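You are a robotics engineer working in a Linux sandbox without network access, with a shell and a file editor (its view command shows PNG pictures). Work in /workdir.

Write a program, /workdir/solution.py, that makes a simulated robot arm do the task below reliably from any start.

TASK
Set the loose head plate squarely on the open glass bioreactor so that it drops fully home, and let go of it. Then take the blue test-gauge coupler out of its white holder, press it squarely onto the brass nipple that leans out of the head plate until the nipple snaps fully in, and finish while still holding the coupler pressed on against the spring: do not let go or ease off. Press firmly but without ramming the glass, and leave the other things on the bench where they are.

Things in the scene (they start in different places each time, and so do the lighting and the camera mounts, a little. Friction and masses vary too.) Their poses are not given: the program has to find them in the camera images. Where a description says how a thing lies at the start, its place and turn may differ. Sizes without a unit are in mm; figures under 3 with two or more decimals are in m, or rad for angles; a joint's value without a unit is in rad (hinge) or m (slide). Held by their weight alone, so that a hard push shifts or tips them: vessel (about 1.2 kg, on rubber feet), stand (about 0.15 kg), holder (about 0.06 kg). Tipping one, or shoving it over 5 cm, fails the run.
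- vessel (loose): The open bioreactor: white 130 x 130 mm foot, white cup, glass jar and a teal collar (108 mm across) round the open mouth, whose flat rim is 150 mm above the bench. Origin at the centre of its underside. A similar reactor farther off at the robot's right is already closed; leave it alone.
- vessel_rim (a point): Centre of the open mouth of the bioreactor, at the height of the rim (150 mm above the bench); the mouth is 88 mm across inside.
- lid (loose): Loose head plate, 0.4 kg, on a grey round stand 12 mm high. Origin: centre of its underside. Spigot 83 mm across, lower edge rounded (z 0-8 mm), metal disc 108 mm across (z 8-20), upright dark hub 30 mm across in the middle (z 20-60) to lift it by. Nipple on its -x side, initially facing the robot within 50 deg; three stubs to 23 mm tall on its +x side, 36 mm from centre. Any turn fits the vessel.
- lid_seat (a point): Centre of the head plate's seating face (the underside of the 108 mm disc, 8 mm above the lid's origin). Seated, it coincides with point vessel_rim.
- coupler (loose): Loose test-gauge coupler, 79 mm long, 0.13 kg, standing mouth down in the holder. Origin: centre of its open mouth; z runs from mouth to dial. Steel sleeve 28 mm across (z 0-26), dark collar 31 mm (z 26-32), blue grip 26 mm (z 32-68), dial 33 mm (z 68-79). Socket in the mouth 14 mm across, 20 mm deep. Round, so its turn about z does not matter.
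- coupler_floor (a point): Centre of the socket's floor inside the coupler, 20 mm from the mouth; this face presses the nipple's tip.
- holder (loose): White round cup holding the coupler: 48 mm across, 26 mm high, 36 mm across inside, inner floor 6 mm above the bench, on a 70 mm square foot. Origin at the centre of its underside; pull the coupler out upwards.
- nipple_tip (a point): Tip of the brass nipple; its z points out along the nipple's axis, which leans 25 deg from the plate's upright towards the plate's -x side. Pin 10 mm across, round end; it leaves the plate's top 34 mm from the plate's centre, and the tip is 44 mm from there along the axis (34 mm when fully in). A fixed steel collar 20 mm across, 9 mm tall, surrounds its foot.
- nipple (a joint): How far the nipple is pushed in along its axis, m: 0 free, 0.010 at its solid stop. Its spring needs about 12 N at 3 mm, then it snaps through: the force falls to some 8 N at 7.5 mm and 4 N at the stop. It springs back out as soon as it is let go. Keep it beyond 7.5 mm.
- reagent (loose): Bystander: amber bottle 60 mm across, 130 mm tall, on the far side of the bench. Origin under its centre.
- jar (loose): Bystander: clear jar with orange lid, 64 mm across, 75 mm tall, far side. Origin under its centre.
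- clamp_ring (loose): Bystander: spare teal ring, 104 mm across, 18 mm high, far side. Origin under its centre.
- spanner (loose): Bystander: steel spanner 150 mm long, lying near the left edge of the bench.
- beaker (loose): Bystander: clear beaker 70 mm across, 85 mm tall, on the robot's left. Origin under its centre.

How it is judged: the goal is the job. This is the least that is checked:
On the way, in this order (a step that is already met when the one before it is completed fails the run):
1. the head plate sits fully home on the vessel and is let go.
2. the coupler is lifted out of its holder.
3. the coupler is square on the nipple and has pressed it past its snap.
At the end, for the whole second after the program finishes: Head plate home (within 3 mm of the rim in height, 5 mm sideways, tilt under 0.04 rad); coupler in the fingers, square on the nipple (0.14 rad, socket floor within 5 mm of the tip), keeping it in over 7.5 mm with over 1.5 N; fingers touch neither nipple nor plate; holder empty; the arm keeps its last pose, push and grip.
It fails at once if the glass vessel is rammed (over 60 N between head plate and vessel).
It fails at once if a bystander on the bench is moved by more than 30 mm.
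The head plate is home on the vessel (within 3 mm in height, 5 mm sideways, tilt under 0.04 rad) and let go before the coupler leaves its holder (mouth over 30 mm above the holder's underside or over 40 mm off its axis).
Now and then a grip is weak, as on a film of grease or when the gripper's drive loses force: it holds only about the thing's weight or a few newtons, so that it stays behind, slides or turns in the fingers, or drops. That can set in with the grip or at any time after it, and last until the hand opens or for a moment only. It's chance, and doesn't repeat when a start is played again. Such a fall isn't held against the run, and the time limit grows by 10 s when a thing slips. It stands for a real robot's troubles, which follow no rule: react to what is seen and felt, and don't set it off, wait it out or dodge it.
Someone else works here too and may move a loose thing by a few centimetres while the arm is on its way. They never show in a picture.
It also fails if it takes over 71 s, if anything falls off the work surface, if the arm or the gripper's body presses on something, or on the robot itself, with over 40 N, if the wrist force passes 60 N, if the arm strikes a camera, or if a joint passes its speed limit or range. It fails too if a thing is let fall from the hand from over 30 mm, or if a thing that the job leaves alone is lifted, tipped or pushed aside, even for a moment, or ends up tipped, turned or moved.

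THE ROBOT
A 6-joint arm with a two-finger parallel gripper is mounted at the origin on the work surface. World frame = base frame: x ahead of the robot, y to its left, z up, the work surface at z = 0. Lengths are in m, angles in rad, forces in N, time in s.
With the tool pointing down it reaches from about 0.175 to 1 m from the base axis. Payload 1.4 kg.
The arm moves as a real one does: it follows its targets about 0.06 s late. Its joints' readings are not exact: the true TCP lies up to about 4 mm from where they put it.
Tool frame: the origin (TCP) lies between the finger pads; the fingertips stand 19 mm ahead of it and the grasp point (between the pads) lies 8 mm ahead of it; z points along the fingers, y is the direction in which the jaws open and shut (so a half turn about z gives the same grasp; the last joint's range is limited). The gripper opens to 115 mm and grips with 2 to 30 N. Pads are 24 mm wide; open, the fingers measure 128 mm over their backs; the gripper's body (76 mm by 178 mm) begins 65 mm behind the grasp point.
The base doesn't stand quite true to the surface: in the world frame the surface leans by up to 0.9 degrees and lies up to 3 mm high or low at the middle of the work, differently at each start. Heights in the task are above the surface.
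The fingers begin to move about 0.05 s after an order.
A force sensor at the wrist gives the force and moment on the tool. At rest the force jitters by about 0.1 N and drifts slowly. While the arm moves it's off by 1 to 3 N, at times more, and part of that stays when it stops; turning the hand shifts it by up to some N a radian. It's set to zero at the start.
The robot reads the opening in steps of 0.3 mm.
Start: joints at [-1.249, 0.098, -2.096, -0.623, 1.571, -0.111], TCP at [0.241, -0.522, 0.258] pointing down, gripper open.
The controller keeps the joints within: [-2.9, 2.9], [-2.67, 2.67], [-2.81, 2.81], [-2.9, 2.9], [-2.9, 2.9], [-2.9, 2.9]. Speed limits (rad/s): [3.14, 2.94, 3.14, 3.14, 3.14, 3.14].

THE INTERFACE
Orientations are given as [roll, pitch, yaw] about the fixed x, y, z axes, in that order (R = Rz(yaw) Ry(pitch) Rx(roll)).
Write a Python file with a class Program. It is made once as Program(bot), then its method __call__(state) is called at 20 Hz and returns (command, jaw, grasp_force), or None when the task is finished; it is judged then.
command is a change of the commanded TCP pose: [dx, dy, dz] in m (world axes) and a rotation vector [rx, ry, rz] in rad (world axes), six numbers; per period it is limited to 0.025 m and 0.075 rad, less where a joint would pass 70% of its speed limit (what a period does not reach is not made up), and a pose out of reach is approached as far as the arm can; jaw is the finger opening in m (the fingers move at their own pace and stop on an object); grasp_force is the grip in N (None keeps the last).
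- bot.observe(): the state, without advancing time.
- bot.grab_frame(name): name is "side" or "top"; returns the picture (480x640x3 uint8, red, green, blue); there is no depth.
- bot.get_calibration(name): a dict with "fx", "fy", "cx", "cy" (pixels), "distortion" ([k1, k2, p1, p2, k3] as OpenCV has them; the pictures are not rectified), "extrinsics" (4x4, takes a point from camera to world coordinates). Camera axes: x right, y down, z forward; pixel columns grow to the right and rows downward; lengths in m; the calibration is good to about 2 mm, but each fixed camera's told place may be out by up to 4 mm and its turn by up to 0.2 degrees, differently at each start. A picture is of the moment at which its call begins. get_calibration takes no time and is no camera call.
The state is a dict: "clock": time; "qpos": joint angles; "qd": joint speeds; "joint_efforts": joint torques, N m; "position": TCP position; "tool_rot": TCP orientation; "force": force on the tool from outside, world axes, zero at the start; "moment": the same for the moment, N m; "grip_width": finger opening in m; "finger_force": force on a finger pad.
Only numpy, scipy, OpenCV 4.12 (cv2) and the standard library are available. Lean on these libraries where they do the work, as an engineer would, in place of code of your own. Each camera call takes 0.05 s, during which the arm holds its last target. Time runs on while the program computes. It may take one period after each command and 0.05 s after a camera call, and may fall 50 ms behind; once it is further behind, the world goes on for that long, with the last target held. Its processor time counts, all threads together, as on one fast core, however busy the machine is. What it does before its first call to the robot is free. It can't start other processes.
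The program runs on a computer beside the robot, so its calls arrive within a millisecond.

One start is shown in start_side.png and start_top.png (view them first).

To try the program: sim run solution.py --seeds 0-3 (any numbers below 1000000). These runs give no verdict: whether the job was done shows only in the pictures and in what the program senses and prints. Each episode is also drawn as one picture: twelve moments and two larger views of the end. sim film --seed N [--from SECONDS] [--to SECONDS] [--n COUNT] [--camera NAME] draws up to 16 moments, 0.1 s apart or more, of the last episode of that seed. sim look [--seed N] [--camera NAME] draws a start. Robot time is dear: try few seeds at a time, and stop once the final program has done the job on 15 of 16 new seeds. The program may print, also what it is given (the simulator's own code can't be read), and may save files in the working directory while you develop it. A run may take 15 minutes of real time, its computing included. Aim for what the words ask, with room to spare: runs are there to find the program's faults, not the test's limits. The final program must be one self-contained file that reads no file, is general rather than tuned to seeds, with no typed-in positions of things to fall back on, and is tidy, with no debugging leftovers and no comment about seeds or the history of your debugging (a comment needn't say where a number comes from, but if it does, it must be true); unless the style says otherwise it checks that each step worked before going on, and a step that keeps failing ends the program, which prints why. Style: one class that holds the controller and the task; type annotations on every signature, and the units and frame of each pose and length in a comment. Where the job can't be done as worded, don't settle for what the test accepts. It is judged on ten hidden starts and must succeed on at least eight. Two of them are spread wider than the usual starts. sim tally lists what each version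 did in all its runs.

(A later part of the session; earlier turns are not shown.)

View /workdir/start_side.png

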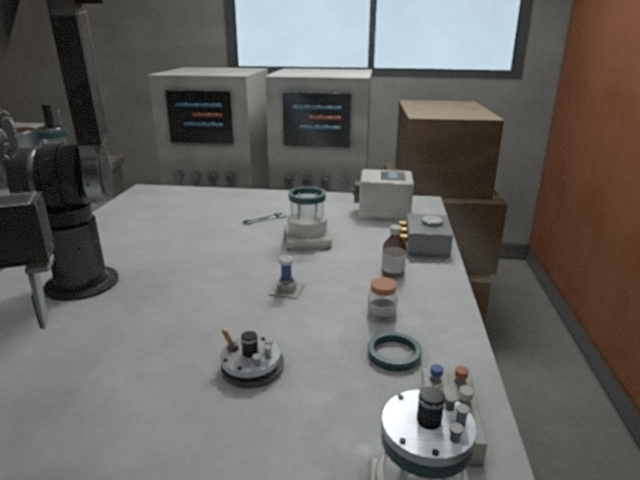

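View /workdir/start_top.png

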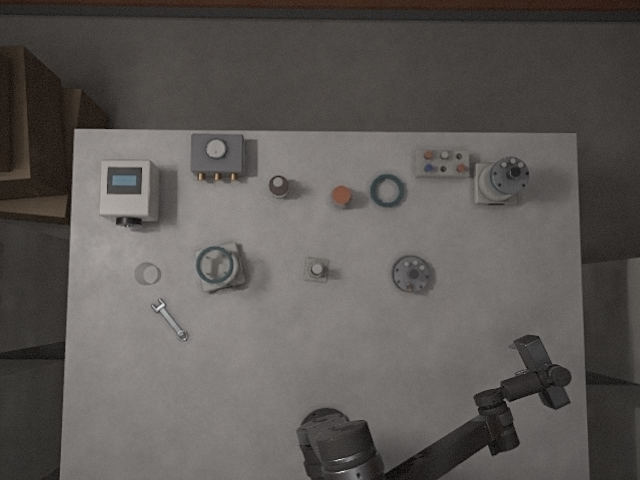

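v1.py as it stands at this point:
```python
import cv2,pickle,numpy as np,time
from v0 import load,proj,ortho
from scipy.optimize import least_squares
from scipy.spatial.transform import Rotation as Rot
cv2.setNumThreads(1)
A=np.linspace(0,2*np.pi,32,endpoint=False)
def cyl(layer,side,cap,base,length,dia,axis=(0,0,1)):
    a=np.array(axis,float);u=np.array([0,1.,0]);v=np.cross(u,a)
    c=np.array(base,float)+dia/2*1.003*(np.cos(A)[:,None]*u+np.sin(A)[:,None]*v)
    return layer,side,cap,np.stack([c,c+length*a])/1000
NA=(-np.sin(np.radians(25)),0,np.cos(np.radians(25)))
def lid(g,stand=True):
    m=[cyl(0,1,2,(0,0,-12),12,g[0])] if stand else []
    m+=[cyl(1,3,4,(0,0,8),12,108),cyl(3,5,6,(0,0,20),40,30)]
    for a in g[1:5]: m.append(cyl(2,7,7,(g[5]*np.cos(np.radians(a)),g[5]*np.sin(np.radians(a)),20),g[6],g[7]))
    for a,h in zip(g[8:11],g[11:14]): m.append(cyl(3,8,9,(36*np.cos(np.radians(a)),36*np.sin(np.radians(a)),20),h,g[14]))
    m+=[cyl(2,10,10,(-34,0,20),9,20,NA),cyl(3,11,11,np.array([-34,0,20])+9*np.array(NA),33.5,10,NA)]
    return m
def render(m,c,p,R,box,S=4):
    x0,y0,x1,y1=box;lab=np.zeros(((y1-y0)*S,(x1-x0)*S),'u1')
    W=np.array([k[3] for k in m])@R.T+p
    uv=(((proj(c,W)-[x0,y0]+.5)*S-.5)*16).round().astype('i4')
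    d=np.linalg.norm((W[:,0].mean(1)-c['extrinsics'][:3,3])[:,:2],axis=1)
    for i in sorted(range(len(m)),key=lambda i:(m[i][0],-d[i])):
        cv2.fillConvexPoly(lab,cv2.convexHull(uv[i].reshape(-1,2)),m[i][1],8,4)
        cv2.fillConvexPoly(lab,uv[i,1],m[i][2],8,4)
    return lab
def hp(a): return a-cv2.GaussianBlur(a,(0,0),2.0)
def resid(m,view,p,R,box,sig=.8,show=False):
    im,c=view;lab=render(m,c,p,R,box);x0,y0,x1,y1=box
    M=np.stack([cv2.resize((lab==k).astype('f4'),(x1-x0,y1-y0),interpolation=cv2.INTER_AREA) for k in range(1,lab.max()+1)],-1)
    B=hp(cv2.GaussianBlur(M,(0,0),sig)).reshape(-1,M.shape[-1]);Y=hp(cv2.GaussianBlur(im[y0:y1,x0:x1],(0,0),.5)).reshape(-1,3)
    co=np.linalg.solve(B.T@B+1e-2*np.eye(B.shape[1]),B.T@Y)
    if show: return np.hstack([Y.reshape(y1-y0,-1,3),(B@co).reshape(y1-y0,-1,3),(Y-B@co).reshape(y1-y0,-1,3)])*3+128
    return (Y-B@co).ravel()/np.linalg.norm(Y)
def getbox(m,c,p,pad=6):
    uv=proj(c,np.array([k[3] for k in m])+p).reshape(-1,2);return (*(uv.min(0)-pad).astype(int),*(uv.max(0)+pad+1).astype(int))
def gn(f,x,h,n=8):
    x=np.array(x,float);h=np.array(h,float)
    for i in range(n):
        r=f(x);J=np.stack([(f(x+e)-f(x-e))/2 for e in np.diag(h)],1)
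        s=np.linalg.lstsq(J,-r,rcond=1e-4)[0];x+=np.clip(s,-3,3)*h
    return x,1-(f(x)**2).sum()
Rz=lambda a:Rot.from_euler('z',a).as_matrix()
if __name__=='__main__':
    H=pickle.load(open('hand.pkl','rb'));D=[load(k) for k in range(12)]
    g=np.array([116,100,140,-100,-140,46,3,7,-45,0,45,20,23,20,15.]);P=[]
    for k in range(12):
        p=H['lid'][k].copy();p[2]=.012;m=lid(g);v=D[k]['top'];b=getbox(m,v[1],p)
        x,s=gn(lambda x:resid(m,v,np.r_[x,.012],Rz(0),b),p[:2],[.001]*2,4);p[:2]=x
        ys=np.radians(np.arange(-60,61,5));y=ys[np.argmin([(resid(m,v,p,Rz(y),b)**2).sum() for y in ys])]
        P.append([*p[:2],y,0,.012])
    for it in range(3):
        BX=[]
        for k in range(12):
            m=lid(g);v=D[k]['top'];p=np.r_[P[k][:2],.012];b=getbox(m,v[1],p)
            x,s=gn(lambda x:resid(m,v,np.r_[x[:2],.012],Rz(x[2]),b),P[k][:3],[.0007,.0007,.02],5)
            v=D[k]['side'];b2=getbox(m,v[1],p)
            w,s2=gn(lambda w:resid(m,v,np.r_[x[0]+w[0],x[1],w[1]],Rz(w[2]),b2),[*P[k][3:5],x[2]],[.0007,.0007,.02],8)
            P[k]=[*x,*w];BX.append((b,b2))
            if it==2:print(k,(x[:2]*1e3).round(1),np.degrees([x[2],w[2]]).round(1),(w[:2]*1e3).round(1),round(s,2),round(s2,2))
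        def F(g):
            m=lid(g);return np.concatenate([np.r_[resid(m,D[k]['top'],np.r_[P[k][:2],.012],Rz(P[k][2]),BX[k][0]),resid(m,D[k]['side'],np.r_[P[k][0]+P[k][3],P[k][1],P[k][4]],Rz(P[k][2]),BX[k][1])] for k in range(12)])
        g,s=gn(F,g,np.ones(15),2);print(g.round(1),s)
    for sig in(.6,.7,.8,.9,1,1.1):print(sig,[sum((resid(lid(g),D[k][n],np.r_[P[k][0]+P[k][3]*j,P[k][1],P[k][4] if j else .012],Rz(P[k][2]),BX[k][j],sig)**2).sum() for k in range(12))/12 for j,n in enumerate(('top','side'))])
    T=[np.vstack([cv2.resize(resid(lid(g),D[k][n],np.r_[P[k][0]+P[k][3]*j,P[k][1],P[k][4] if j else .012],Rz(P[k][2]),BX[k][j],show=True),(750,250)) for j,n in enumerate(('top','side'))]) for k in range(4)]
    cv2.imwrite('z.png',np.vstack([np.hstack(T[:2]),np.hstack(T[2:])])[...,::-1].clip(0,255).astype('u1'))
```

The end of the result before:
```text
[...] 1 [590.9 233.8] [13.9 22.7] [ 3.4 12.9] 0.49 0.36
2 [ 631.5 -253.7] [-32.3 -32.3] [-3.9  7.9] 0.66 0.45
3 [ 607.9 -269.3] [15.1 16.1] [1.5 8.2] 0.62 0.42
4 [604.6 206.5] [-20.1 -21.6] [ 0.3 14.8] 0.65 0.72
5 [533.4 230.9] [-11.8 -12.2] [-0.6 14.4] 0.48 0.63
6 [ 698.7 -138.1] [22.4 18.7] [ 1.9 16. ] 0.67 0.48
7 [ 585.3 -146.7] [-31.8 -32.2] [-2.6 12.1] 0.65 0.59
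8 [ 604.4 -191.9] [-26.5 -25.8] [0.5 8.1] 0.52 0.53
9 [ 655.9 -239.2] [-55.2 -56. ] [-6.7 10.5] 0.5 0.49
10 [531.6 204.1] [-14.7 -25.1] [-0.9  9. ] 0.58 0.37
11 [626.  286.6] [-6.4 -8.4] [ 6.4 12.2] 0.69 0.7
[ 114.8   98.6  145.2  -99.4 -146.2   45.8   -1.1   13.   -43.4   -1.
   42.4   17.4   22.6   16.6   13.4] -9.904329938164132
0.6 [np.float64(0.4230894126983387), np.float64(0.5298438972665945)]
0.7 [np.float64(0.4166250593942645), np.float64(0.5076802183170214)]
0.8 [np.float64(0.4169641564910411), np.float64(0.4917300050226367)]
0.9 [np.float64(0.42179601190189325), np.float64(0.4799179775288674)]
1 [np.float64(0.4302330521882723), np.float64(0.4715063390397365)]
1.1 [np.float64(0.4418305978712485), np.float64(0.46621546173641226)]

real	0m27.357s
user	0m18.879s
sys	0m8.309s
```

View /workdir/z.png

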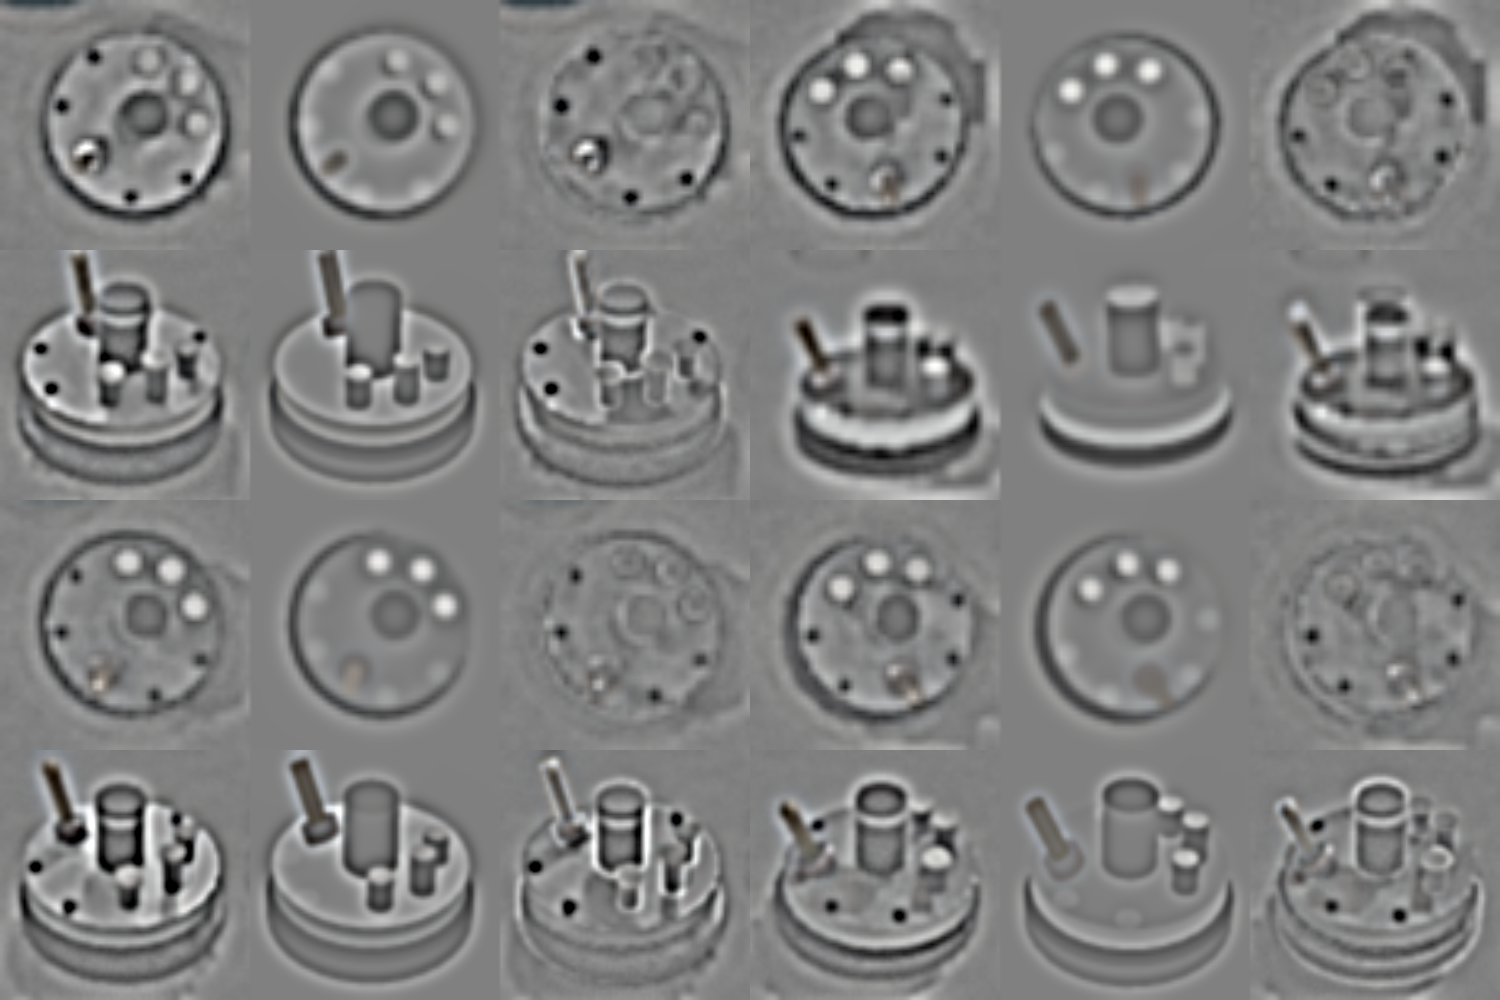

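```bash
cd /workdir; python3 - <<'E'
s=open('v1.py').read()
s=s.replace("cyl(3,5,6,(0,0,20),40,30)]","cyl(3,5,6,(0,0,20),g[15],30),cyl(3,12,12,(0,0,20+g[15]),g[16],30),cyl(3,5,6,(0,0,20+g[15]+g[16]),40-g[15]-g[16],30),cyl(0.5,13,13,(0,0,0),8,83)]")
s=s.replace("dia/2*1.003","(dia/2*1.003-.35)")
s=s.replace("g=np.array([116,100,140,-100,-140,46,3,7,-45,0,45,20,23,20,15.])","g=np.array([116,90,135,-90,-135,46,3,7,-43,0,43,17,23,17,14.,30,4])").replace("np.ones(15)","np.ones(17)")
s=s.replace("W[:,0].mean(1)-c['extrinsics'][:3,3])[:,:2],axis=1)","W[:,0].mean(1)-c['extrinsics'][:3,3])[:,:2],axis=1).round(5)")
s=s.replace("33.5,10,NA","g[17],g[18],NA").replace("30,4])","30,4,33,10])").replace("ones(17)","ones(19)")
s=s.replace("(0,0),sig))","(0,0),sig or (.75 if c['fx']>600 else 1.)))").replace("sig=.8","sig=None")
open('v1.py','w').write(s)
E
time OMP_NUM_THREADS=1 python3 v1.py
```

View /workdir/z.png

```text
[ 116.1   86.5  132.2  -86.5 -132.2   47.     2.4    8.   -43.5   -0.5
   43.6   17.4   22.2   16.5   14.    32.     3.9   31.2    8.3] -7.2645513926864
[ 116.    85.7  131.7  -85.9 -131.9   46.9    2.7    7.3  -43.1   -0.6
   43.4   17.2   22.3   16.7   14.1   32.1    3.7   30.6    8.1] -6.804528757915845
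0 [ 627.2 -232.1] [-53.2 -53.3] [-3.1  9.9] 0.69 0.69
1 [591.  233.8] [13.9 15.5] [4.9 4.6] 0.58 0.75
2 [ 631.5 -253.9] [-32.7 -32.4] [-4.   7.9] 0.79 0.62
3 [ 608.3 -269.7] [15.  15.4] [1.2 8.5] 0.75 0.6
4 [604.8 206.6] [-20.2 -21.8] [ 0.1 14.9] 0.78 0.78
5 [533.3 231.3] [-12.3 -12.6] [-0.7 14.4] 0.63 0.71
6 [ 699.  -138.5] [21.9 20.5] [ 1.7 16.1] 0.83 0.61
7 [ 585.6 -146.9] [-32.7 -32.3] [-3.  12.3] 0.75 0.71
8 [ 604.5 -192.4] [-26.1 -26.4] [0.  8.8] 0.69 0.66
9 [ 656.2 -240. ] [-55.8 -55.9] [-7.2 11. ] 0.69 0.7
10 [531.8 204.7] [-16.  -25.5] [-1.2  8.7] 0.7 0.37
11 [626.5 286.9] [-6.2 -8.1] [ 6.  12.3] 0.8 0.75
[ 115.9   85.5  131.6  -85.8 -131.8   46.9    2.8    7.3  -43.    -0.6
   43.2   17.1   22.2   16.8   14.1   32.5    2.8   30.7    8.2] -6.449054932855589
0.6 [np.float64(0.290828781196202), np.float64(0.4123474193136664)]
0.7 [np.float64(0.2773629949379099), np.float64(0.3860511516888554)]
0.8 [np.float64(0.2742245745100087), np.float64(0.3676379840459263)]
0.9 [np.float64(0.2784733524226561), np.float64(0.3545934563749448)]
1 [np.float64(0.28898455467514605), np.float64(0.3460067063606806)]
1.1 [np.float64(0.30514470637371793), np.float64(0.3415384394119841)]

real	0m25.714s
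user	0m21.460s
sys	0m4.225s
```

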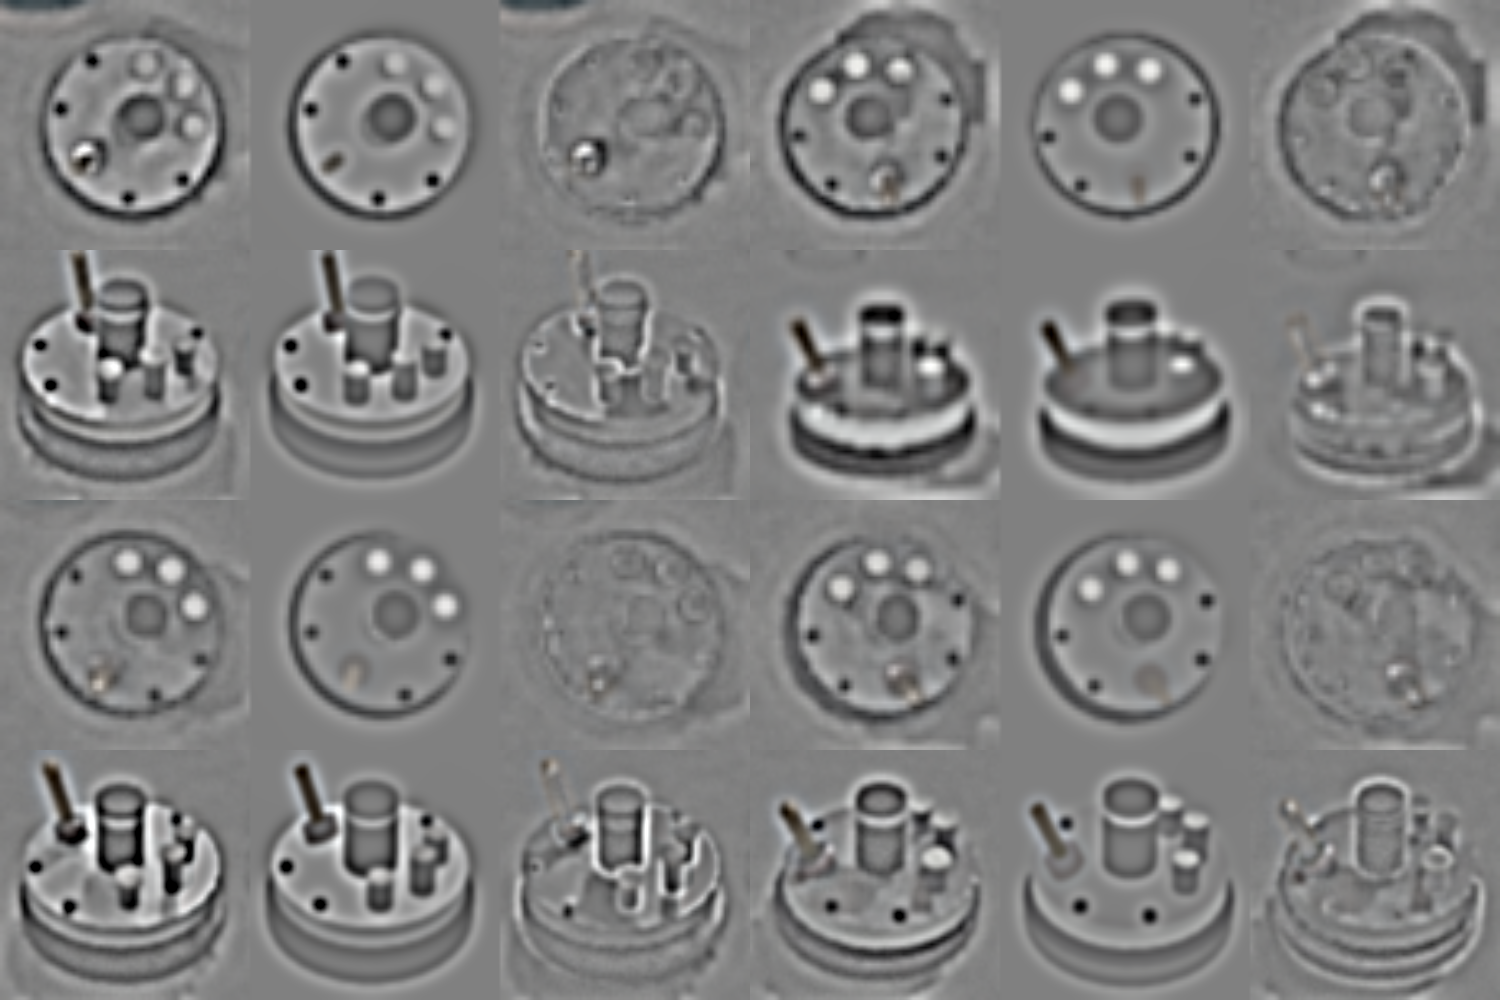

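```bash
cd /workdir; mkdir -p logs; cat > exp1.py <<'E'
import numpy as np, pickle
from scipy.spatial.transform import Rotation as Rot
def down(yaw,tilt=0): return Rot.from_euler('z',yaw)*Rot.from_euler('y',-tilt)*Rot.from_euler('x',np.pi)
class Program:
    def __init__(s,bot):
        s.bot=bot;s.log=[];s.pics={};s.jaw=.08;s.f=30;s.st=bot.observe();s.g=s.run();s.tag=''
        s.p=s.st['position'].copy();s.R=Rot.from_euler('xyz',s.st['tool_rot'])
    def __call__(s,st):
        s.st=st;s.log.append(dict(st,tag=s.tag,cmd=s.p.copy()))
        c=next(s.g,None)
        if c is None: pickle.dump((s.log,s.pics),open('/workdir/logs/e1.pkl','wb'))
        return c
    def step(s,dp=np.zeros(3),dr=np.zeros(3)):
        s.p=s.p+dp;s.R=Rot.from_rotvec(dr)*s.R
        yield np.r_[dp,dr],s.jaw,s.f
    def wait(s,n):
        for _ in range(n): yield from s.step()
    def move(s,p,R,tag,v=.45):
        s.tag=tag
        dp=np.array(p)-s.p;dr=(R*s.R.inv()).as_rotvec()
        n=int(max(np.linalg.norm(dp)/v,np.linalg.norm(dr)/1.3,.2)*1.57*20)+1
        for w in np.diff(.5-.5*np.cos(np.linspace(0,np.pi,n+1))): yield from s.step(dp*w,dr*w)
        yield from s.wait(8)
    def pic(s,n): s.pics[n]={c:(np.mean([s.bot.grab_frame(c) for _ in range(2)],0).astype('f4'),s.bot.get_calibration(c)) for c in('side','top')};s.pics[n]['st']=s.st
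    def touch(s,tag,d,v,F):
        s.tag=tag;f0=s.st['force'].copy()
        for i in range(int(d/v*20)):
            if s.st['force'][2]-f0[2]>F:break
            yield from s.step(np.array([0,0,-v/20]))
        yield from s.wait(6)
    def run(s):
        L=np.array([.6255,-.232,0]);V=np.array([.6585,.153,0]);C=np.array([.4225,.046,0]);z=np.array([0,0,1.]);R=down(np.radians(-53.2))
        yield from s.move(L+z*.12,R,'hover');s.pic('hover')
        yield from s.move(L+z*.062,R,'down');s.tag='close';s.jaw=0
        yield from s.wait(20);s.pic('grip')
        yield from s.move(L+z*.1,R,'lift')
        yield from s.move(L+z*.23,R,'lift2')
        yield from s.move(V+z*.22,down(0),'carry');s.pic('overv')
        yield from s.touch('seat',.04,.02,7);s.pic('seat')
        s.tag='open';s.jaw=.07;yield from s.wait(12)
        yield from s.move(V+z*.26,down(0),'up');s.pic('up')
        yield from s.move(C+z*.26,down(0),'toc');s.pic('toc')
        yield from s.move(C+z*.12,down(0),'hc');s.pic('hc')
        yield from s.move(C+z*.06,down(0),'dc');s.tag='close2';s.jaw=0
        yield from s.wait(16);s.pic('gc')
        yield from s.move(C+z*.28,down(0),'lc');s.pic('lc')
        a=np.array([-.4226,0,.9063]);T=V+[-.034,0,.162]+.044*a
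        yield from s.move(T+a*.07,down(0,np.radians(25)),'pre');s.pic('pre')
E
sim run exp1.py --seeds 0; python3 -c "
import pickle,numpy as np,cv2
np.set_printoptions(precision=3,suppress=True,linewidth=200)
L,P=pickle.load(open('logs/e1.pkl','rb'))
for i,l in enumerate(L):
  if l['tag'] in('close','seat','open','close2','lift') or i+1==len(L) or L[i+1]['tag']!=l['tag'] or (l['tag'] in('carry','down') and i%2==0): print(l['tag'],round(l['clock'],2),(l['position']*1e3).round(1),((l['position']-l['cmd'])*1e3).round(1),l['force'].round(1),l['moment'],round(l['grip_width']*1e3,1),round(l['finger_force'],1),abs(l['qd']).max().round(3))
"
```

```text
seed 0: stopped at 18.15 s: the program stopped with an error, or used up its computing time (18.15 s)
  peaks (forces smoothed over 0.04 s; joint_speed as a share of its limit): {'wrist_N': 11.94, 'joint_speed': 0.57}
  printed:
    Traceback (most recent call last):
      File "/workdir/exp1.py", line 11, in __call__
        if c is None: pickle.dump((s.log,s.pics),open('/workdir/logs/e1.pkl','wb'))
                      ~~~~~~~~~~~^^^^^^^^^^^^^^^^^^^^^^^^^^^^^^^^^^^^^^^^^^^^^^^^^^
    OSError: [Errno 27] File too large
seed 0 drawn, picture: /workdir/pics/film_13_0.png
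1 run
Traceback (most recent call last):
  File "<string>", line 4, in <module>
    L,P=pickle.load(open('logs/e1.pkl','rb'))
        ~~~~~~~~~~~^^^^^^^^^^^^^^^^^^^^^^^^^^
_pickle.UnpicklingError: pickle data was truncated
```

```bash
cd /workdir; ls -la logs; python3 - <<'E'
import pickle,io,numpy as np
np.set_printoptions(precision=3,suppress=True,linewidth=200)
u=pickle._Unpickler(open('logs/e1.pkl','rb'))
try:u.load()
except Exception as e:print(type(e))
L=[v for v in u.memo.values() if isinstance(v,list) and len(v)>100][0]
for i,l in enumerate(L):
  if l['tag'] in('close','seat','open','close2','lift') or i+1==len(L) or L[i+1]['tag']!=l['tag'] or (l['tag'] in('carry','down') and i%2==0): print(l['tag'],round(l['clock'],2),(l['position']*1e3).round(1),((l['position']-l['cmd'])*1e3).round(1),l['force'].round(1),l['moment'],round(l['grip_width']*1e3,1),round(l['finger_force'],1),abs(l['qd']).max().round(3))
E
```

View /workdir/pics/film_13_0.png

```text
total 65544
drwxr-xr-x 2 agent agent     4096 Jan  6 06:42 .
drwxr-xr-x 5 agent agent     4096 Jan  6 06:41 ..
-rw-r--r-- 1 agent agent 67108864 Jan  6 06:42 e1.pkl
<class 'EOFError'>
 0.0 [ 240.9 -521.3  256.3] [0. 0. 0.] [0. 0. 0.] [-0.    -0.001  0.   ] 115.2 0.0 0.004
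hover 2.15 [ 625.5 -232.8  121.6] [ 0.  -0.8  1.6] [-0.2  0.2 -0.4] [ 0.009 -0.003  0.001] 80.2 0.0 0.005
down 2.4 [ 625.6 -232.8  121.7] [ 0.1 -0.8  4.5] [-0.4  0.4 -0.4] [0.029 0.039 0.004] 80.2 0.0 0.049
down 2.5 [ 628.  -234.   117.8] [ 2.5 -2.  20.4] [-0.4  0.   1.5] [0.008 0.005 0.001] 80.2 0.0 0.418
down 2.6 [ 628.8 -234.4   95.6] [ 3.3 -2.4 22.6] [-0.3 -0.6  0.4] [ 0.005 -0.008 -0.002] 80.2 0.0 0.56
down 2.7 [ 625.5 -232.8   67. ] [-0.  -0.8  5. ] [-0.3  0.5 -2.2] [0.002 0.004 0.002] 80.2 0.0 0.385
down 2.8 [ 623.2 -231.7   56.7] [-2.3  0.3 -5.3] [-0.4  0.3 -1.6] [0.009 0.028 0.001] 80.2 0.0 0.02
down 2.9 [ 625.1 -232.6   62.1] [-0.4 -0.6  0.1] [ 0.  -0.1  0.2] [ 0.022 -0.003 -0.001] 80.2 0.0 0.093
down 3.0 [ 626.8 -233.5   66.5] [ 1.3 -1.5  4.5] [-0.3 -0.2  0.2] [0.014 0.009 0.004] 80.2 0.0 0.026
down 3.1 [ 626.9 -233.5   67. ] [ 1.4 -1.5  5. ] [-0.2  0.3 -0.4] [0.003 0.003 0.007] 80.2 0.0 0.003
close 3.15 [ 627.  -233.6   67.1] [ 1.5 -1.6  5.1] [-0.1  0.1 -0.4] [ 0.011  0.012 -0.007] 80.2 0.0 0.003
close 3.2 [ 627.  -233.5   67.1] [ 1.5 -1.5  5.1] [-0.2  0.1 -0.2] [ 0.017  0.01  -0.002] 76.7 0.0 0.002
close 3.25 [ 626.9 -233.5   67. ] [ 1.4 -1.5  5. ] [-0.1  0.1 -0.3] [0.02  0.005 0.004] 70.1 0.0 0.004
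close 3.3 [ 627.  -233.6   67.1] [ 1.5 -1.6  5.1] [-0.2  0.2 -0.3] [0.012 0.01  0.002] 62.8 0.0 0.002
close 3.35 [ 627.  -233.5   67.1] [ 1.5 -1.5  5.1] [-0.1  0.1 -0.1] [ 0.011 -0.003  0.005] 55.2 0.0 0.002
close 3.4 [ 626.9 -233.5   67.1] [ 1.4 -1.5  5.1] [-0.1  0.1 -0.2] [0.01  0.005 0.005] 47.2 0.0 0.005
close 3.45 [ 626.9 -233.5   67.1] [ 1.4 -1.5  5.1] [-0.1  0.2 -0.3] [0.013 0.005 0.   ] 39.2 0.0 0.004
close 3.5 [ 626.9 -233.6   67.1] [ 1.4 -1.6  5.1] [-0.7  1.5  0.7] [ 0.002  0.268 -0.002] 31.2 1.5 0.193
close 3.55 [ 626.9 -233.6   67.1] [ 1.4 -1.6  5.1] [ 0.2  0.2 -0.7] [ 0.042 -0.073  0.015] 29.5 30.0 0.008
close 3.6 [ 626.9 -233.6   67.1] [ 1.4 -1.6  5.1] [-0.3  0.  -0.7] [-0.019  0.021  0.005] 29.5 30.0 0.003
close 3.65 [ 626.9 -233.6   67. ] [ 1.4 -1.6  5. ] [-0.3  0.1 -0.6] [-0.008  0.028  0.01 ] 29.5 30.0 0.002
close 3.7 [ 626.9 -233.6   67.1] [ 1.4 -1.6  5.1] [-0.3  0.1 -0.7] [-0.006  0.023  0.007] 29.5 30.0 0.006
close 3.75 [ 626.9 -233.6   67.1] [ 1.4 -1.6  5.1] [-0.3  0.1 -0.7] [-0.017  0.02   0.006] 29.5 30.0 0.002
close 3.8 [ 626.9 -233.6   67.1] [ 1.4 -1.6  5.1] [-0.3  0.1 -0.7] [-0.009  0.017  0.007] 29.5 30.0 0.003
close 3.85 [ 626.9 -233.5   67. ] [ 1.4 -1.5  5. ] [-0.3  0.1 -0.6] [-0.017  0.022  0.009] 29.5 30.0 0.005
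close 3.9 [ 626.9 -233.5   67. ] [ 1.4 -1.5  5. ] [-0.3 -0.  -0.7] [-0.008  0.027  0.011] 29.5 30.0 0.004
close 3.95 [ 626.9 -233.5   67. ] [ 1.4 -1.5  5. ] [-0.3  0.1 -0.6] [-0.013  0.02   0.018] 29.5 30.0 0.002
close 4.0 [ 626.9 -233.6   67.1] [ 1.4 -1.6  5.1] [-0.4  0.  -0.7] [-0.029  0.038  0.011] 29.5 30.0 0.003
close 4.05 [ 627.  -233.6   67.1] [ 1.5 -1.6  5.1] [-0.3 -0.1 -0.7] [-0.032  0.04   0.003] 29.5 30.0 0.004
close 4.1 [ 626.9 -233.5   67. ] [ 1.4 -1.5  5. ] [-0.4 -0.1 -0.6] [-0.027  0.037  0.003] 29.5 30.0 0.003
lift 4.35 [ 627.  -233.5   67.1] [ 1.5 -1.5  3.2] [ 0.3 -0.8 -1.9] [-0.121 -0.059  0.006] 29.5 30.0 0.013
lift 4.4 [ 626.4 -233.1   67.2] [ 0.9 -1.1 -2. ] [ 0.   0.1 -5.2] [-0.012 -0.077  0.008] 29.5 30.0 0.168
lift 4.45 [ 625.2 -232.4   68.9] [-0.3 -0.4 -7.9] [-0.   0.4 -6.5] [ 0.005  0.    -0.004] 29.5 30.0 0.28
lift 4.5 [ 624.2 -231.9   74. ] [ -1.3   0.1 -11.2] [-0.5  0.3 -6.4] [0.021 0.043 0.01 ] 29.5 30.0 0.319
lift 4.55 [ 624.3 -231.9   82.6] [ -1.2   0.1 -10.3] [-0.   0.9 -5.6] [0.024 0.036 0.005] 29.5 30.0 0.372
lift 4.6 [ 625.1 -232.2   92.5] [-0.4 -0.2 -5.6] [-0.   0.5 -3.7] [0.017 0.021 0.009] 29.5 30.0 0.35
lift 4.65 [ 626.1 -232.6  101.3] [ 0.6 -0.6  1.3] [-0.   0.2 -2.9] [0.027 0.032 0.001] 29.5 30.0 0.249
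lift 4.7 [ 627.2 -233.2  106.8] [ 1.7 -1.2  6.8] [-0.2 -0.2 -2. ] [ 0.008 -0.015  0.004] 29.5 30.0 0.097
lift 4.75 [ 627.8 -233.4  108.1] [ 2.3 -1.4  8.1] [ 0.3 -0.3 -2.7] [-0.019 -0.075  0.002] 29.5 30.0 0.023
lift 4.8 [ 627.3 -233.2  106.3] [ 1.8 -1.2  6.3] [-0.2 -0.  -4. ] [ 0.011 -0.01   0.003] 29.5 30.0 0.07
lift 4.85 [ 626.5 -232.8  103.6] [ 1.  -0.8  3.6] [-0.1 -0.1 -4.6] [0.014 0.012 0.004] 29.5 30.0 0.072
lift 4.9 [ 625.8 -232.5  101.4] [ 0.3 -0.5  1.4] [-0.2  0.1 -4.6] [0.024 0.01  0.001] 29.5 30.0 0.053
lift 4.95 [ 625.4 -232.3  100.1] [-0.1 -0.3  0.1] [-0.2  0.3 -4.7] [0.011 0.014 0.   ] 29.5 30.0 0.028
lift 5.0 [ 625.3 -232.2   99.5] [-0.2 -0.2 -0.5] [-0.3  0.1 -4.5] [ 0.013  0.003 -0.002] 29.5 30.0 0.003
lift 5.05 [ 625.3 -232.2   99.5] [-0.2 -0.2 -0.5] [-0.3  0.1 -4.2] [ 0.01  -0.003  0.002] 29.5 30.0 0.002
lift2 5.95 [ 623.7 -231.5  224.3] [-1.8  0.5 -5.7] [-0.1  0.2 -4.2] [-0.011 -0.017  0.004] 29.5 30.0 0.006
carry 6.0 [ 623.7 -231.5  224.4] [-1.9 -0.8 -5.6] [ 0.   0.2 -4.1] [-0.01  -0.025 -0.006] 29.5 30.0 0.016
carry 6.1 [ 624.7 -228.6  225.3] [-1.8 -8.2 -4.4] [-0.2 -1.2 -4.2] [-0.187  0.     0.005] 29.5 30.0 0.12
carry 6.2 [ 626.8 -214.7  227.2] [ -1.5 -14.4  -2. ] [-0.4 -1.6 -3.8] [-0.175 -0.02  -0.005] 29.5 30.0 0.286
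carry 6.3 [ 628.9 -189.9  228.1] [ -1.8 -18.3  -0.3] [-1.2 -1.9 -4. ] [-0.12   0.005  0.006] 29.5 30.0 0.425
carry 6.4 [ 631.4 -157.3  227.7] [ -2.4 -21.6   0.2] [-0.8 -0.7 -4.8] [-0.081  0.007 -0.003] 29.5 30.0 0.539
carry 6.5 [ 634.5 -118.6  226.8] [ -2.8 -23.9   0.3] [-1.8 -0.9 -4.7] [-0.063  0.005  0.007] 29.5 30.0 0.631
carry 6.6 [637.9 -75.6 225.7] [ -3.1 -25.    0.5] [-1.2 -0.8 -4.6] [-0.024  0.013  0.005] 29.5 30.0 0.691
carry 6.7 [641.5 -30.7 225.1] [ -3.3 -24.6   1. ] [ 1.  -0.3 -3. ] [ 0.021 -0.025  0.004] 29.5 30.0 0.703
carry 6.8 [644.8  13.8 224.3] [ -3.7 -23.    1.2] [-1.2 -0.2 -4.7] [ 0.055  0.034 -0.001] 29.5 30.0 0.677
carry 6.9 [648.5  55.4 223.4] [ -3.3 -20.1   1.4] [-1.2  0.4 -2.8] [ 0.096 -0.004 -0.003] 29.5 30.0 0.608
carry 7.0 [651.9  91.9 222.4] [ -2.8 -16.    1.2] [-0.8  0.7 -3.8] [0.122 0.005 0.011] 29.5 30.0 0.503
carry 7.1 [654.4 121.4 221.4] [ -2.3 -11.1   0.8] [-0.6  1.2 -3.6] [ 0.161 -0.006  0.008] 29.5 30.0 0.379
carry 7.2 [656.3 142.2 220.6] [-1.7 -5.6  0.5] [-1.2  1.2 -4.2] [0.18  0.003 0.004] 29.5 30.0 0.233
carry 7.3 [657.7 152.6 220.4] [-0.8 -0.4  0.4] [-0.9  1.  -4.4] [0.175 0.009 0.012] 29.5 30.0 0.068
carry 7.4 [658.2 153.6 220.5] [-0.3  0.6  0.5] [-1.1  0.  -3.9] [0.07  0.029 0.005] 29.5 30.0 0.013
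carry 7.5 [658.4 152.4 220.5] [-0.1 -0.6  0.5] [-0.9 -0.5 -4.3] [-0.     0.016  0.006] 29.5 30.0 0.012
carry 7.6 [658.5 151.8 220.5] [ 0.  -1.2  0.5] [-0.9 -0.3 -4.3] [0.009 0.011 0.004] 29.5 30.0 0.005
carry 7.7 [658.6 151.7 220.8] [ 0.1 -1.3  0.8] [-0.9 -0.2 -4.3] [0.024 0.011 0.001] 29.5 30.0 0.006
seat 7.95 [658.6 151.7 220.9] [ 0.1 -1.3  1.9] [-0.8 -0.1 -4.3] [0.016 0.009 0.01 ] 29.5 30.0 0.003
seat 8.0 [658.7 151.7 220.9] [ 0.2 -1.3  2.9] [-1.1 -0.2 -4.3] [ 0.009  0.034 -0.002] 29.5 30.0 0.023
seat 8.05 [659.1 151.8 220.9] [ 0.6 -1.2  3.9] [-0.8  0.  -4.1] [0.018 0.    0.007] 29.5 30.0 0.062
seat 8.1 [659.5 151.8 220.4] [ 1.  -1.2  4.4] [-0.6 -0.  -3.8] [ 0.014 -0.012  0.011] 29.5 30.0 0.054
seat 8.15 [659.4 151.8 219.2] [ 0.9 -1.2  4.2] [-1.1 -0.3 -4. ] [0.014 0.002 0.007] 29.5 30.0 0.041
seat 8.2 [659.2 151.8 217.6] [ 0.7 -1.2  3.6] [-1.2 -0.2 -4.1] [ 0.013  0.018 -0.003] 29.5 30.0 0.044
seat 8.25 [659.  151.8 215.9] [ 0.5 -1.2  2.9] [-1.  -0.5 -4.1] [0.014 0.019 0.011] 29.5 30.0 0.045
seat 8.3 [658.8 151.7 214.5] [ 0.3 -1.3  2.5] [-0.9 -0.4 -4.2] [0.013 0.02  0.012] 29.5 30.0 0.043
seat 8.35 [658.7 151.7 213.2] [ 0.2 -1.3  2.2] [-1.2 -0.6 -3.9] [0.011 0.021 0.011] 29.5 30.0 0.046
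seat 8.4 [658.8 151.8 212.2] [ 0.3 -1.2  2.2] [-1.  -0.4 -4. ] [0.018 0.021 0.003] 29.5 30.0 0.045
seat 8.45 [658.8 151.8 211.2] [ 0.3 -1.2  2.2] [-1.2 -0.3 -4. ] [0.01  0.012 0.014] 29.5 30.0 0.047
seat 8.5 [658.9 151.7 210.3] [ 0.4 -1.3  2.3] [-0.9 -0.2 -4.1] [0.014 0.012 0.006] 29.5 30.0 0.048
seat 8.55 [658.9 151.8 209.3] [ 0.4 -1.2  2.3] [-0.9 -0.3 -4.2] [0.018 0.013 0.009] 29.5 30.0 0.042
seat 8.6 [658.9 151.8 208.4] [ 0.4 -1.2  2.4] [-0.9 -0.4 -4.2] [0.003 0.007 0.014] 29.5 30.0 0.046
seat 8.65 [658.9 151.9 207.3] [ 0.4 -1.1  2.3] [-1.  -0.7 -4.3] [0.014 0.015 0.009] 29.5 30.0 0.044
seat 8.7 [658.8 152.  206.3] [ 0.3 -1.   2.3] [-1.  -0.4 -4.1] [0.008 0.02  0.005] 29.5 30.0 0.043
seat 8.75 [658.8 152.  205.3] [ 0.3 -1.   2.3] [-0.7 -0.2 -4.1] [0.01  0.011 0.009] 29.5 30.0 0.044
seat 8.8 [658.8 152.1 204.3] [ 0.3 -0.9  2.3] [-0.8 -0.2 -4.2] [0.015 0.008 0.015] 29.5 30.0 0.045
seat 8.85 [658.8 152.2 203.3] [ 0.3 -0.8  2.3] [-1.1 -0.1 -4.3] [ 0.019  0.009 -0.004] 29.5 30.0 0.045
seat 8.9 [658.8 152.2 202.3] [ 0.3 -0.8  2.3] [-1.  -0.4 -4.2] [0.02  0.011 0.007] 29.5 30.0 0.047
seat 8.95 [658.7 152.3 201.3] [ 0.2 -0.7  2.3] [-1.6 -0.5 -3.9] [0.009 0.058 0.017] 29.5 30.0 0.042
seat 9.0 [659.  152.3 200.7] [ 0.5 -0.7  2.7] [-6.9 -1.4  4.4] [ 0.044  0.978 -0.013] 29.5 30.0 0.059
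seat 9.05 [659.4 152.4 200.7] [ 0.9 -0.6  2.7] [-9.6 -2.9  9.2] [-0.19   1.49  -0.043] 29.5 30.0 0.04
seat 9.1 [659.6 152.4 200.7] [ 1.1 -0.6  2.7] [-9.6 -2.7  8.2] [-0.195  1.484 -0.027] 29.5 30.0 0.004
seat 9.15 [659.5 152.4 200.7] [ 1.  -0.6  2.7] [-9.6 -2.8  8.2] [-0.204  1.49  -0.037] 29.5 30.0 0.004
seat 9.2 [659.6 152.4 200.7] [ 1.1 -0.6  2.7] [-9.6 -2.8  8.1] [-0.195  1.49  -0.037] 29.5 30.0 0.002
seat 9.25 [659.5 152.4 200.7] [ 1.  -0.6  2.7] [-9.6 -2.8  8.2] [-0.199  1.493 -0.044] 29.5 30.0 0.002
seat 9.3 [659.6 152.4 200.7] [ 1.1 -0.6  2.7] [-9.5 -2.8  8.2] [-0.199  1.482 -0.041] 29.5 30.0 0.004
open 9.55 [659.5 152.4 200.7] [ 1.  -0.6  2.7] [-9.6 -2.8  8.2] [-0.194  1.494 -0.039] 29.5 30.0 0.002
open 9.6 [659.5 152.4 200.5] [ 1.  -0.6  2.5] [-1.5 -0.7 -0.2] [-0.014  0.073  0.005] 33.0 0.0 0.003
open 9.65 [659.6 152.4 200.5] [ 1.1 -0.6  2.5] [-1.2 -0.6  0. ] [-0.002  0.048  0.006] 39.2 0.0 0.004
open 9.7 [659.6 152.4 200.4] [ 1.1 -0.6  2.4] [-1.  -0.4  0.3] [0.007 0.022 0.006] 46.5 0.0 0.003
open 9.75 [659.5 152.4 200.3] [ 1.  -0.6  2.3] [-1.1 -0.5  0.1] [-0.     0.027  0.012] 54.5 0.0 0.002
open 9.8 [659.5 152.4 200.2] [ 1.  -0.6  2.2] [-1.1 -0.4  0. ] [0.004 0.03  0.01 ] 62.5 0.0 0.005
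open 9.85 [659.5 152.3 200.1] [ 1.  -0.7  2.1] [-1.  -0.5  0.2] [-0.     0.024  0.004] 67.3 0.0 0.005
open 9.9 [659.4 152.4 199.9] [ 0.9 -0.6  1.9] [-1.2 -0.4  0.1] [0.001 0.028 0.013] 69.1 0.0 0.008
open 9.95 [659.2 152.3 199.8] [ 0.7 -0.7  1.8] [-1.1 -0.4  0.2] [0.005 0.032 0.006] 69.7 0.0 0.01
open 10.0 [659.1 152.3 199.6] [ 0.6 -0.7  1.6] [-1.  -0.5  0.1] [0.    0.025 0.013] 69.7 0.0 0.004
open 10.05 [659.  152.3 199.5] [ 0.5 -0.7  1.5] [-1.1 -0.4  0.1] [0.002 0.031 0.003] 70.1 0.0 0.002
open 10.1 [658.9 152.3 199.4] [ 0.4 -0.7  1.4] [-1.  -0.5  0.2] [0.003 0.028 0.016] 70.1 0.0 0.004
up 10.85 [657.2 152.2 256.8] [-1.3 -0.8 -3.2] [-1.  -0.3  0.2] [0.005 0.023 0.008] 70.1 0.0 0.003
toc 12.4 [423.5  45.2 259.6] [ 1.  -0.8 -0.4] [-1.2 -0.1  0.1] [0.016 0.028 0.011] 70.1 0.0 0.004
hc 13.5 [425.5  45.4 126.4] [ 3.  -0.6  6.4] [-1.1 -0.1 -0.1] [0.01  0.034 0.004] 70.1 0.0 0.003
dc 14.45 [425.9  45.3  66.9] [ 3.4 -0.7  6.9] [-1.1 -0.4 -0. ] [-0.002  0.029 -0.   ] 70.1 0.0 0.003
close2 14.5 [425.9  45.3  66.9] [ 3.4 -0.7  6.9] [-1.  -0.3 -0.1] [0.006 0.037 0.001] 70.1 0.0 0.003
close2 14.55 [425.9  45.3  66.9] [ 3.4 -0.7  6.9] [-1.  -0.4 -0. ] [-0.     0.039  0.01 ] 66.6 0.0 0.003
close2 14.6 [425.9  45.3  66.9] [ 3.4 -0.7  6.9] [-0.9 -0.3 -0. ] [-0.     0.039  0.004] 60.0 0.0 0.005
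close2 14.65 [425.9  45.3  66.9] [ 3.4 -0.7  6.9] [-1.  -0.4 -0.1] [0.007 0.037 0.001] 52.7 0.0 0.002
close2 14.7 [425.9  45.3  66.9] [ 3.4 -0.7  6.9] [-0.9 -0.4  0. ] [-0.004  0.045  0.012] 45.1 0.0 0.002
close2 14.75 [425.9  45.3  66.9] [ 3.4 -0.7  6.9] [-1.  -0.4 -0. ] [0.004 0.031 0.008] 37.1 0.0 0.004
close2 14.8 [425.9  45.2  66.9] [ 3.4 -0.8  6.9] [-1.  -0.4  0.5] [0.044 0.03  0.008] 31.2 30.0 0.003
close2 14.85 [425.9  45.2  66.9] [ 3.4 -0.8  6.9] [-1.  -0.3  0.4] [ 0.055  0.032 -0.003] 31.2 30.0 0.004
close2 14.9 [425.9  45.2  66.9] [ 3.4 -0.8  6.9] [-1.  -0.2  0.3] [0.067 0.032 0.001] 31.2 30.0 0.004
close2 14.95 [425.9  45.2  66.9] [ 3.4 -0.8  6.9] [-1.  -0.1  0.2] [0.086 0.03  0.005] 31.2 30.0 0.003
close2 15.0 [425.9  45.2  66.9] [ 3.4 -0.8  6.9] [-1.  -0.1  0.2] [0.087 0.039 0.011] 31.2 30.0 0.002
close2 15.05 [425.9  45.2  66.9] [ 3.4 -0.8  6.9] [-0.9 -0.1  0.3] [0.086 0.038 0.012] 31.2 30.0 0.003
close2 15.1 [425.9  45.2  66.9] [ 3.4 -0.8  6.9] [-0.9  0.   0.2] [0.099 0.034 0.004] 31.2 30.0 0.006
close2 15.15 [425.9  45.2  66.9] [ 3.4 -0.8  6.9] [-1.1 -0.1  0.2] [0.098 0.031 0.008] 31.2 30.0 0.004
close2 15.2 [425.9  45.2  66.9] [ 3.4 -0.8  6.9] [-1.  -0.1  0.2] [0.101 0.047 0.001] 31.2 30.0 0.002
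close2 15.25 [425.9  45.2  66.9] [ 3.4 -0.8  6.9] [-1.   0.   0.3] [0.099 0.033 0.005] 31.2 30.0 0.006
lc 16.65 [421.7  45.1 278.8] [-0.8 -0.9 -1.2] [-0.9 -0.3 -1.5] [0.011 0.015 0.005] 31.2 30.0 0.014
pre 17.95 [576.1 152.2 269.8] [-0.2 -0.8  4.5] [-0.9 -0.1 -2. ] [0.005 0.382 0.009] 31.2 30.0 0.003
```

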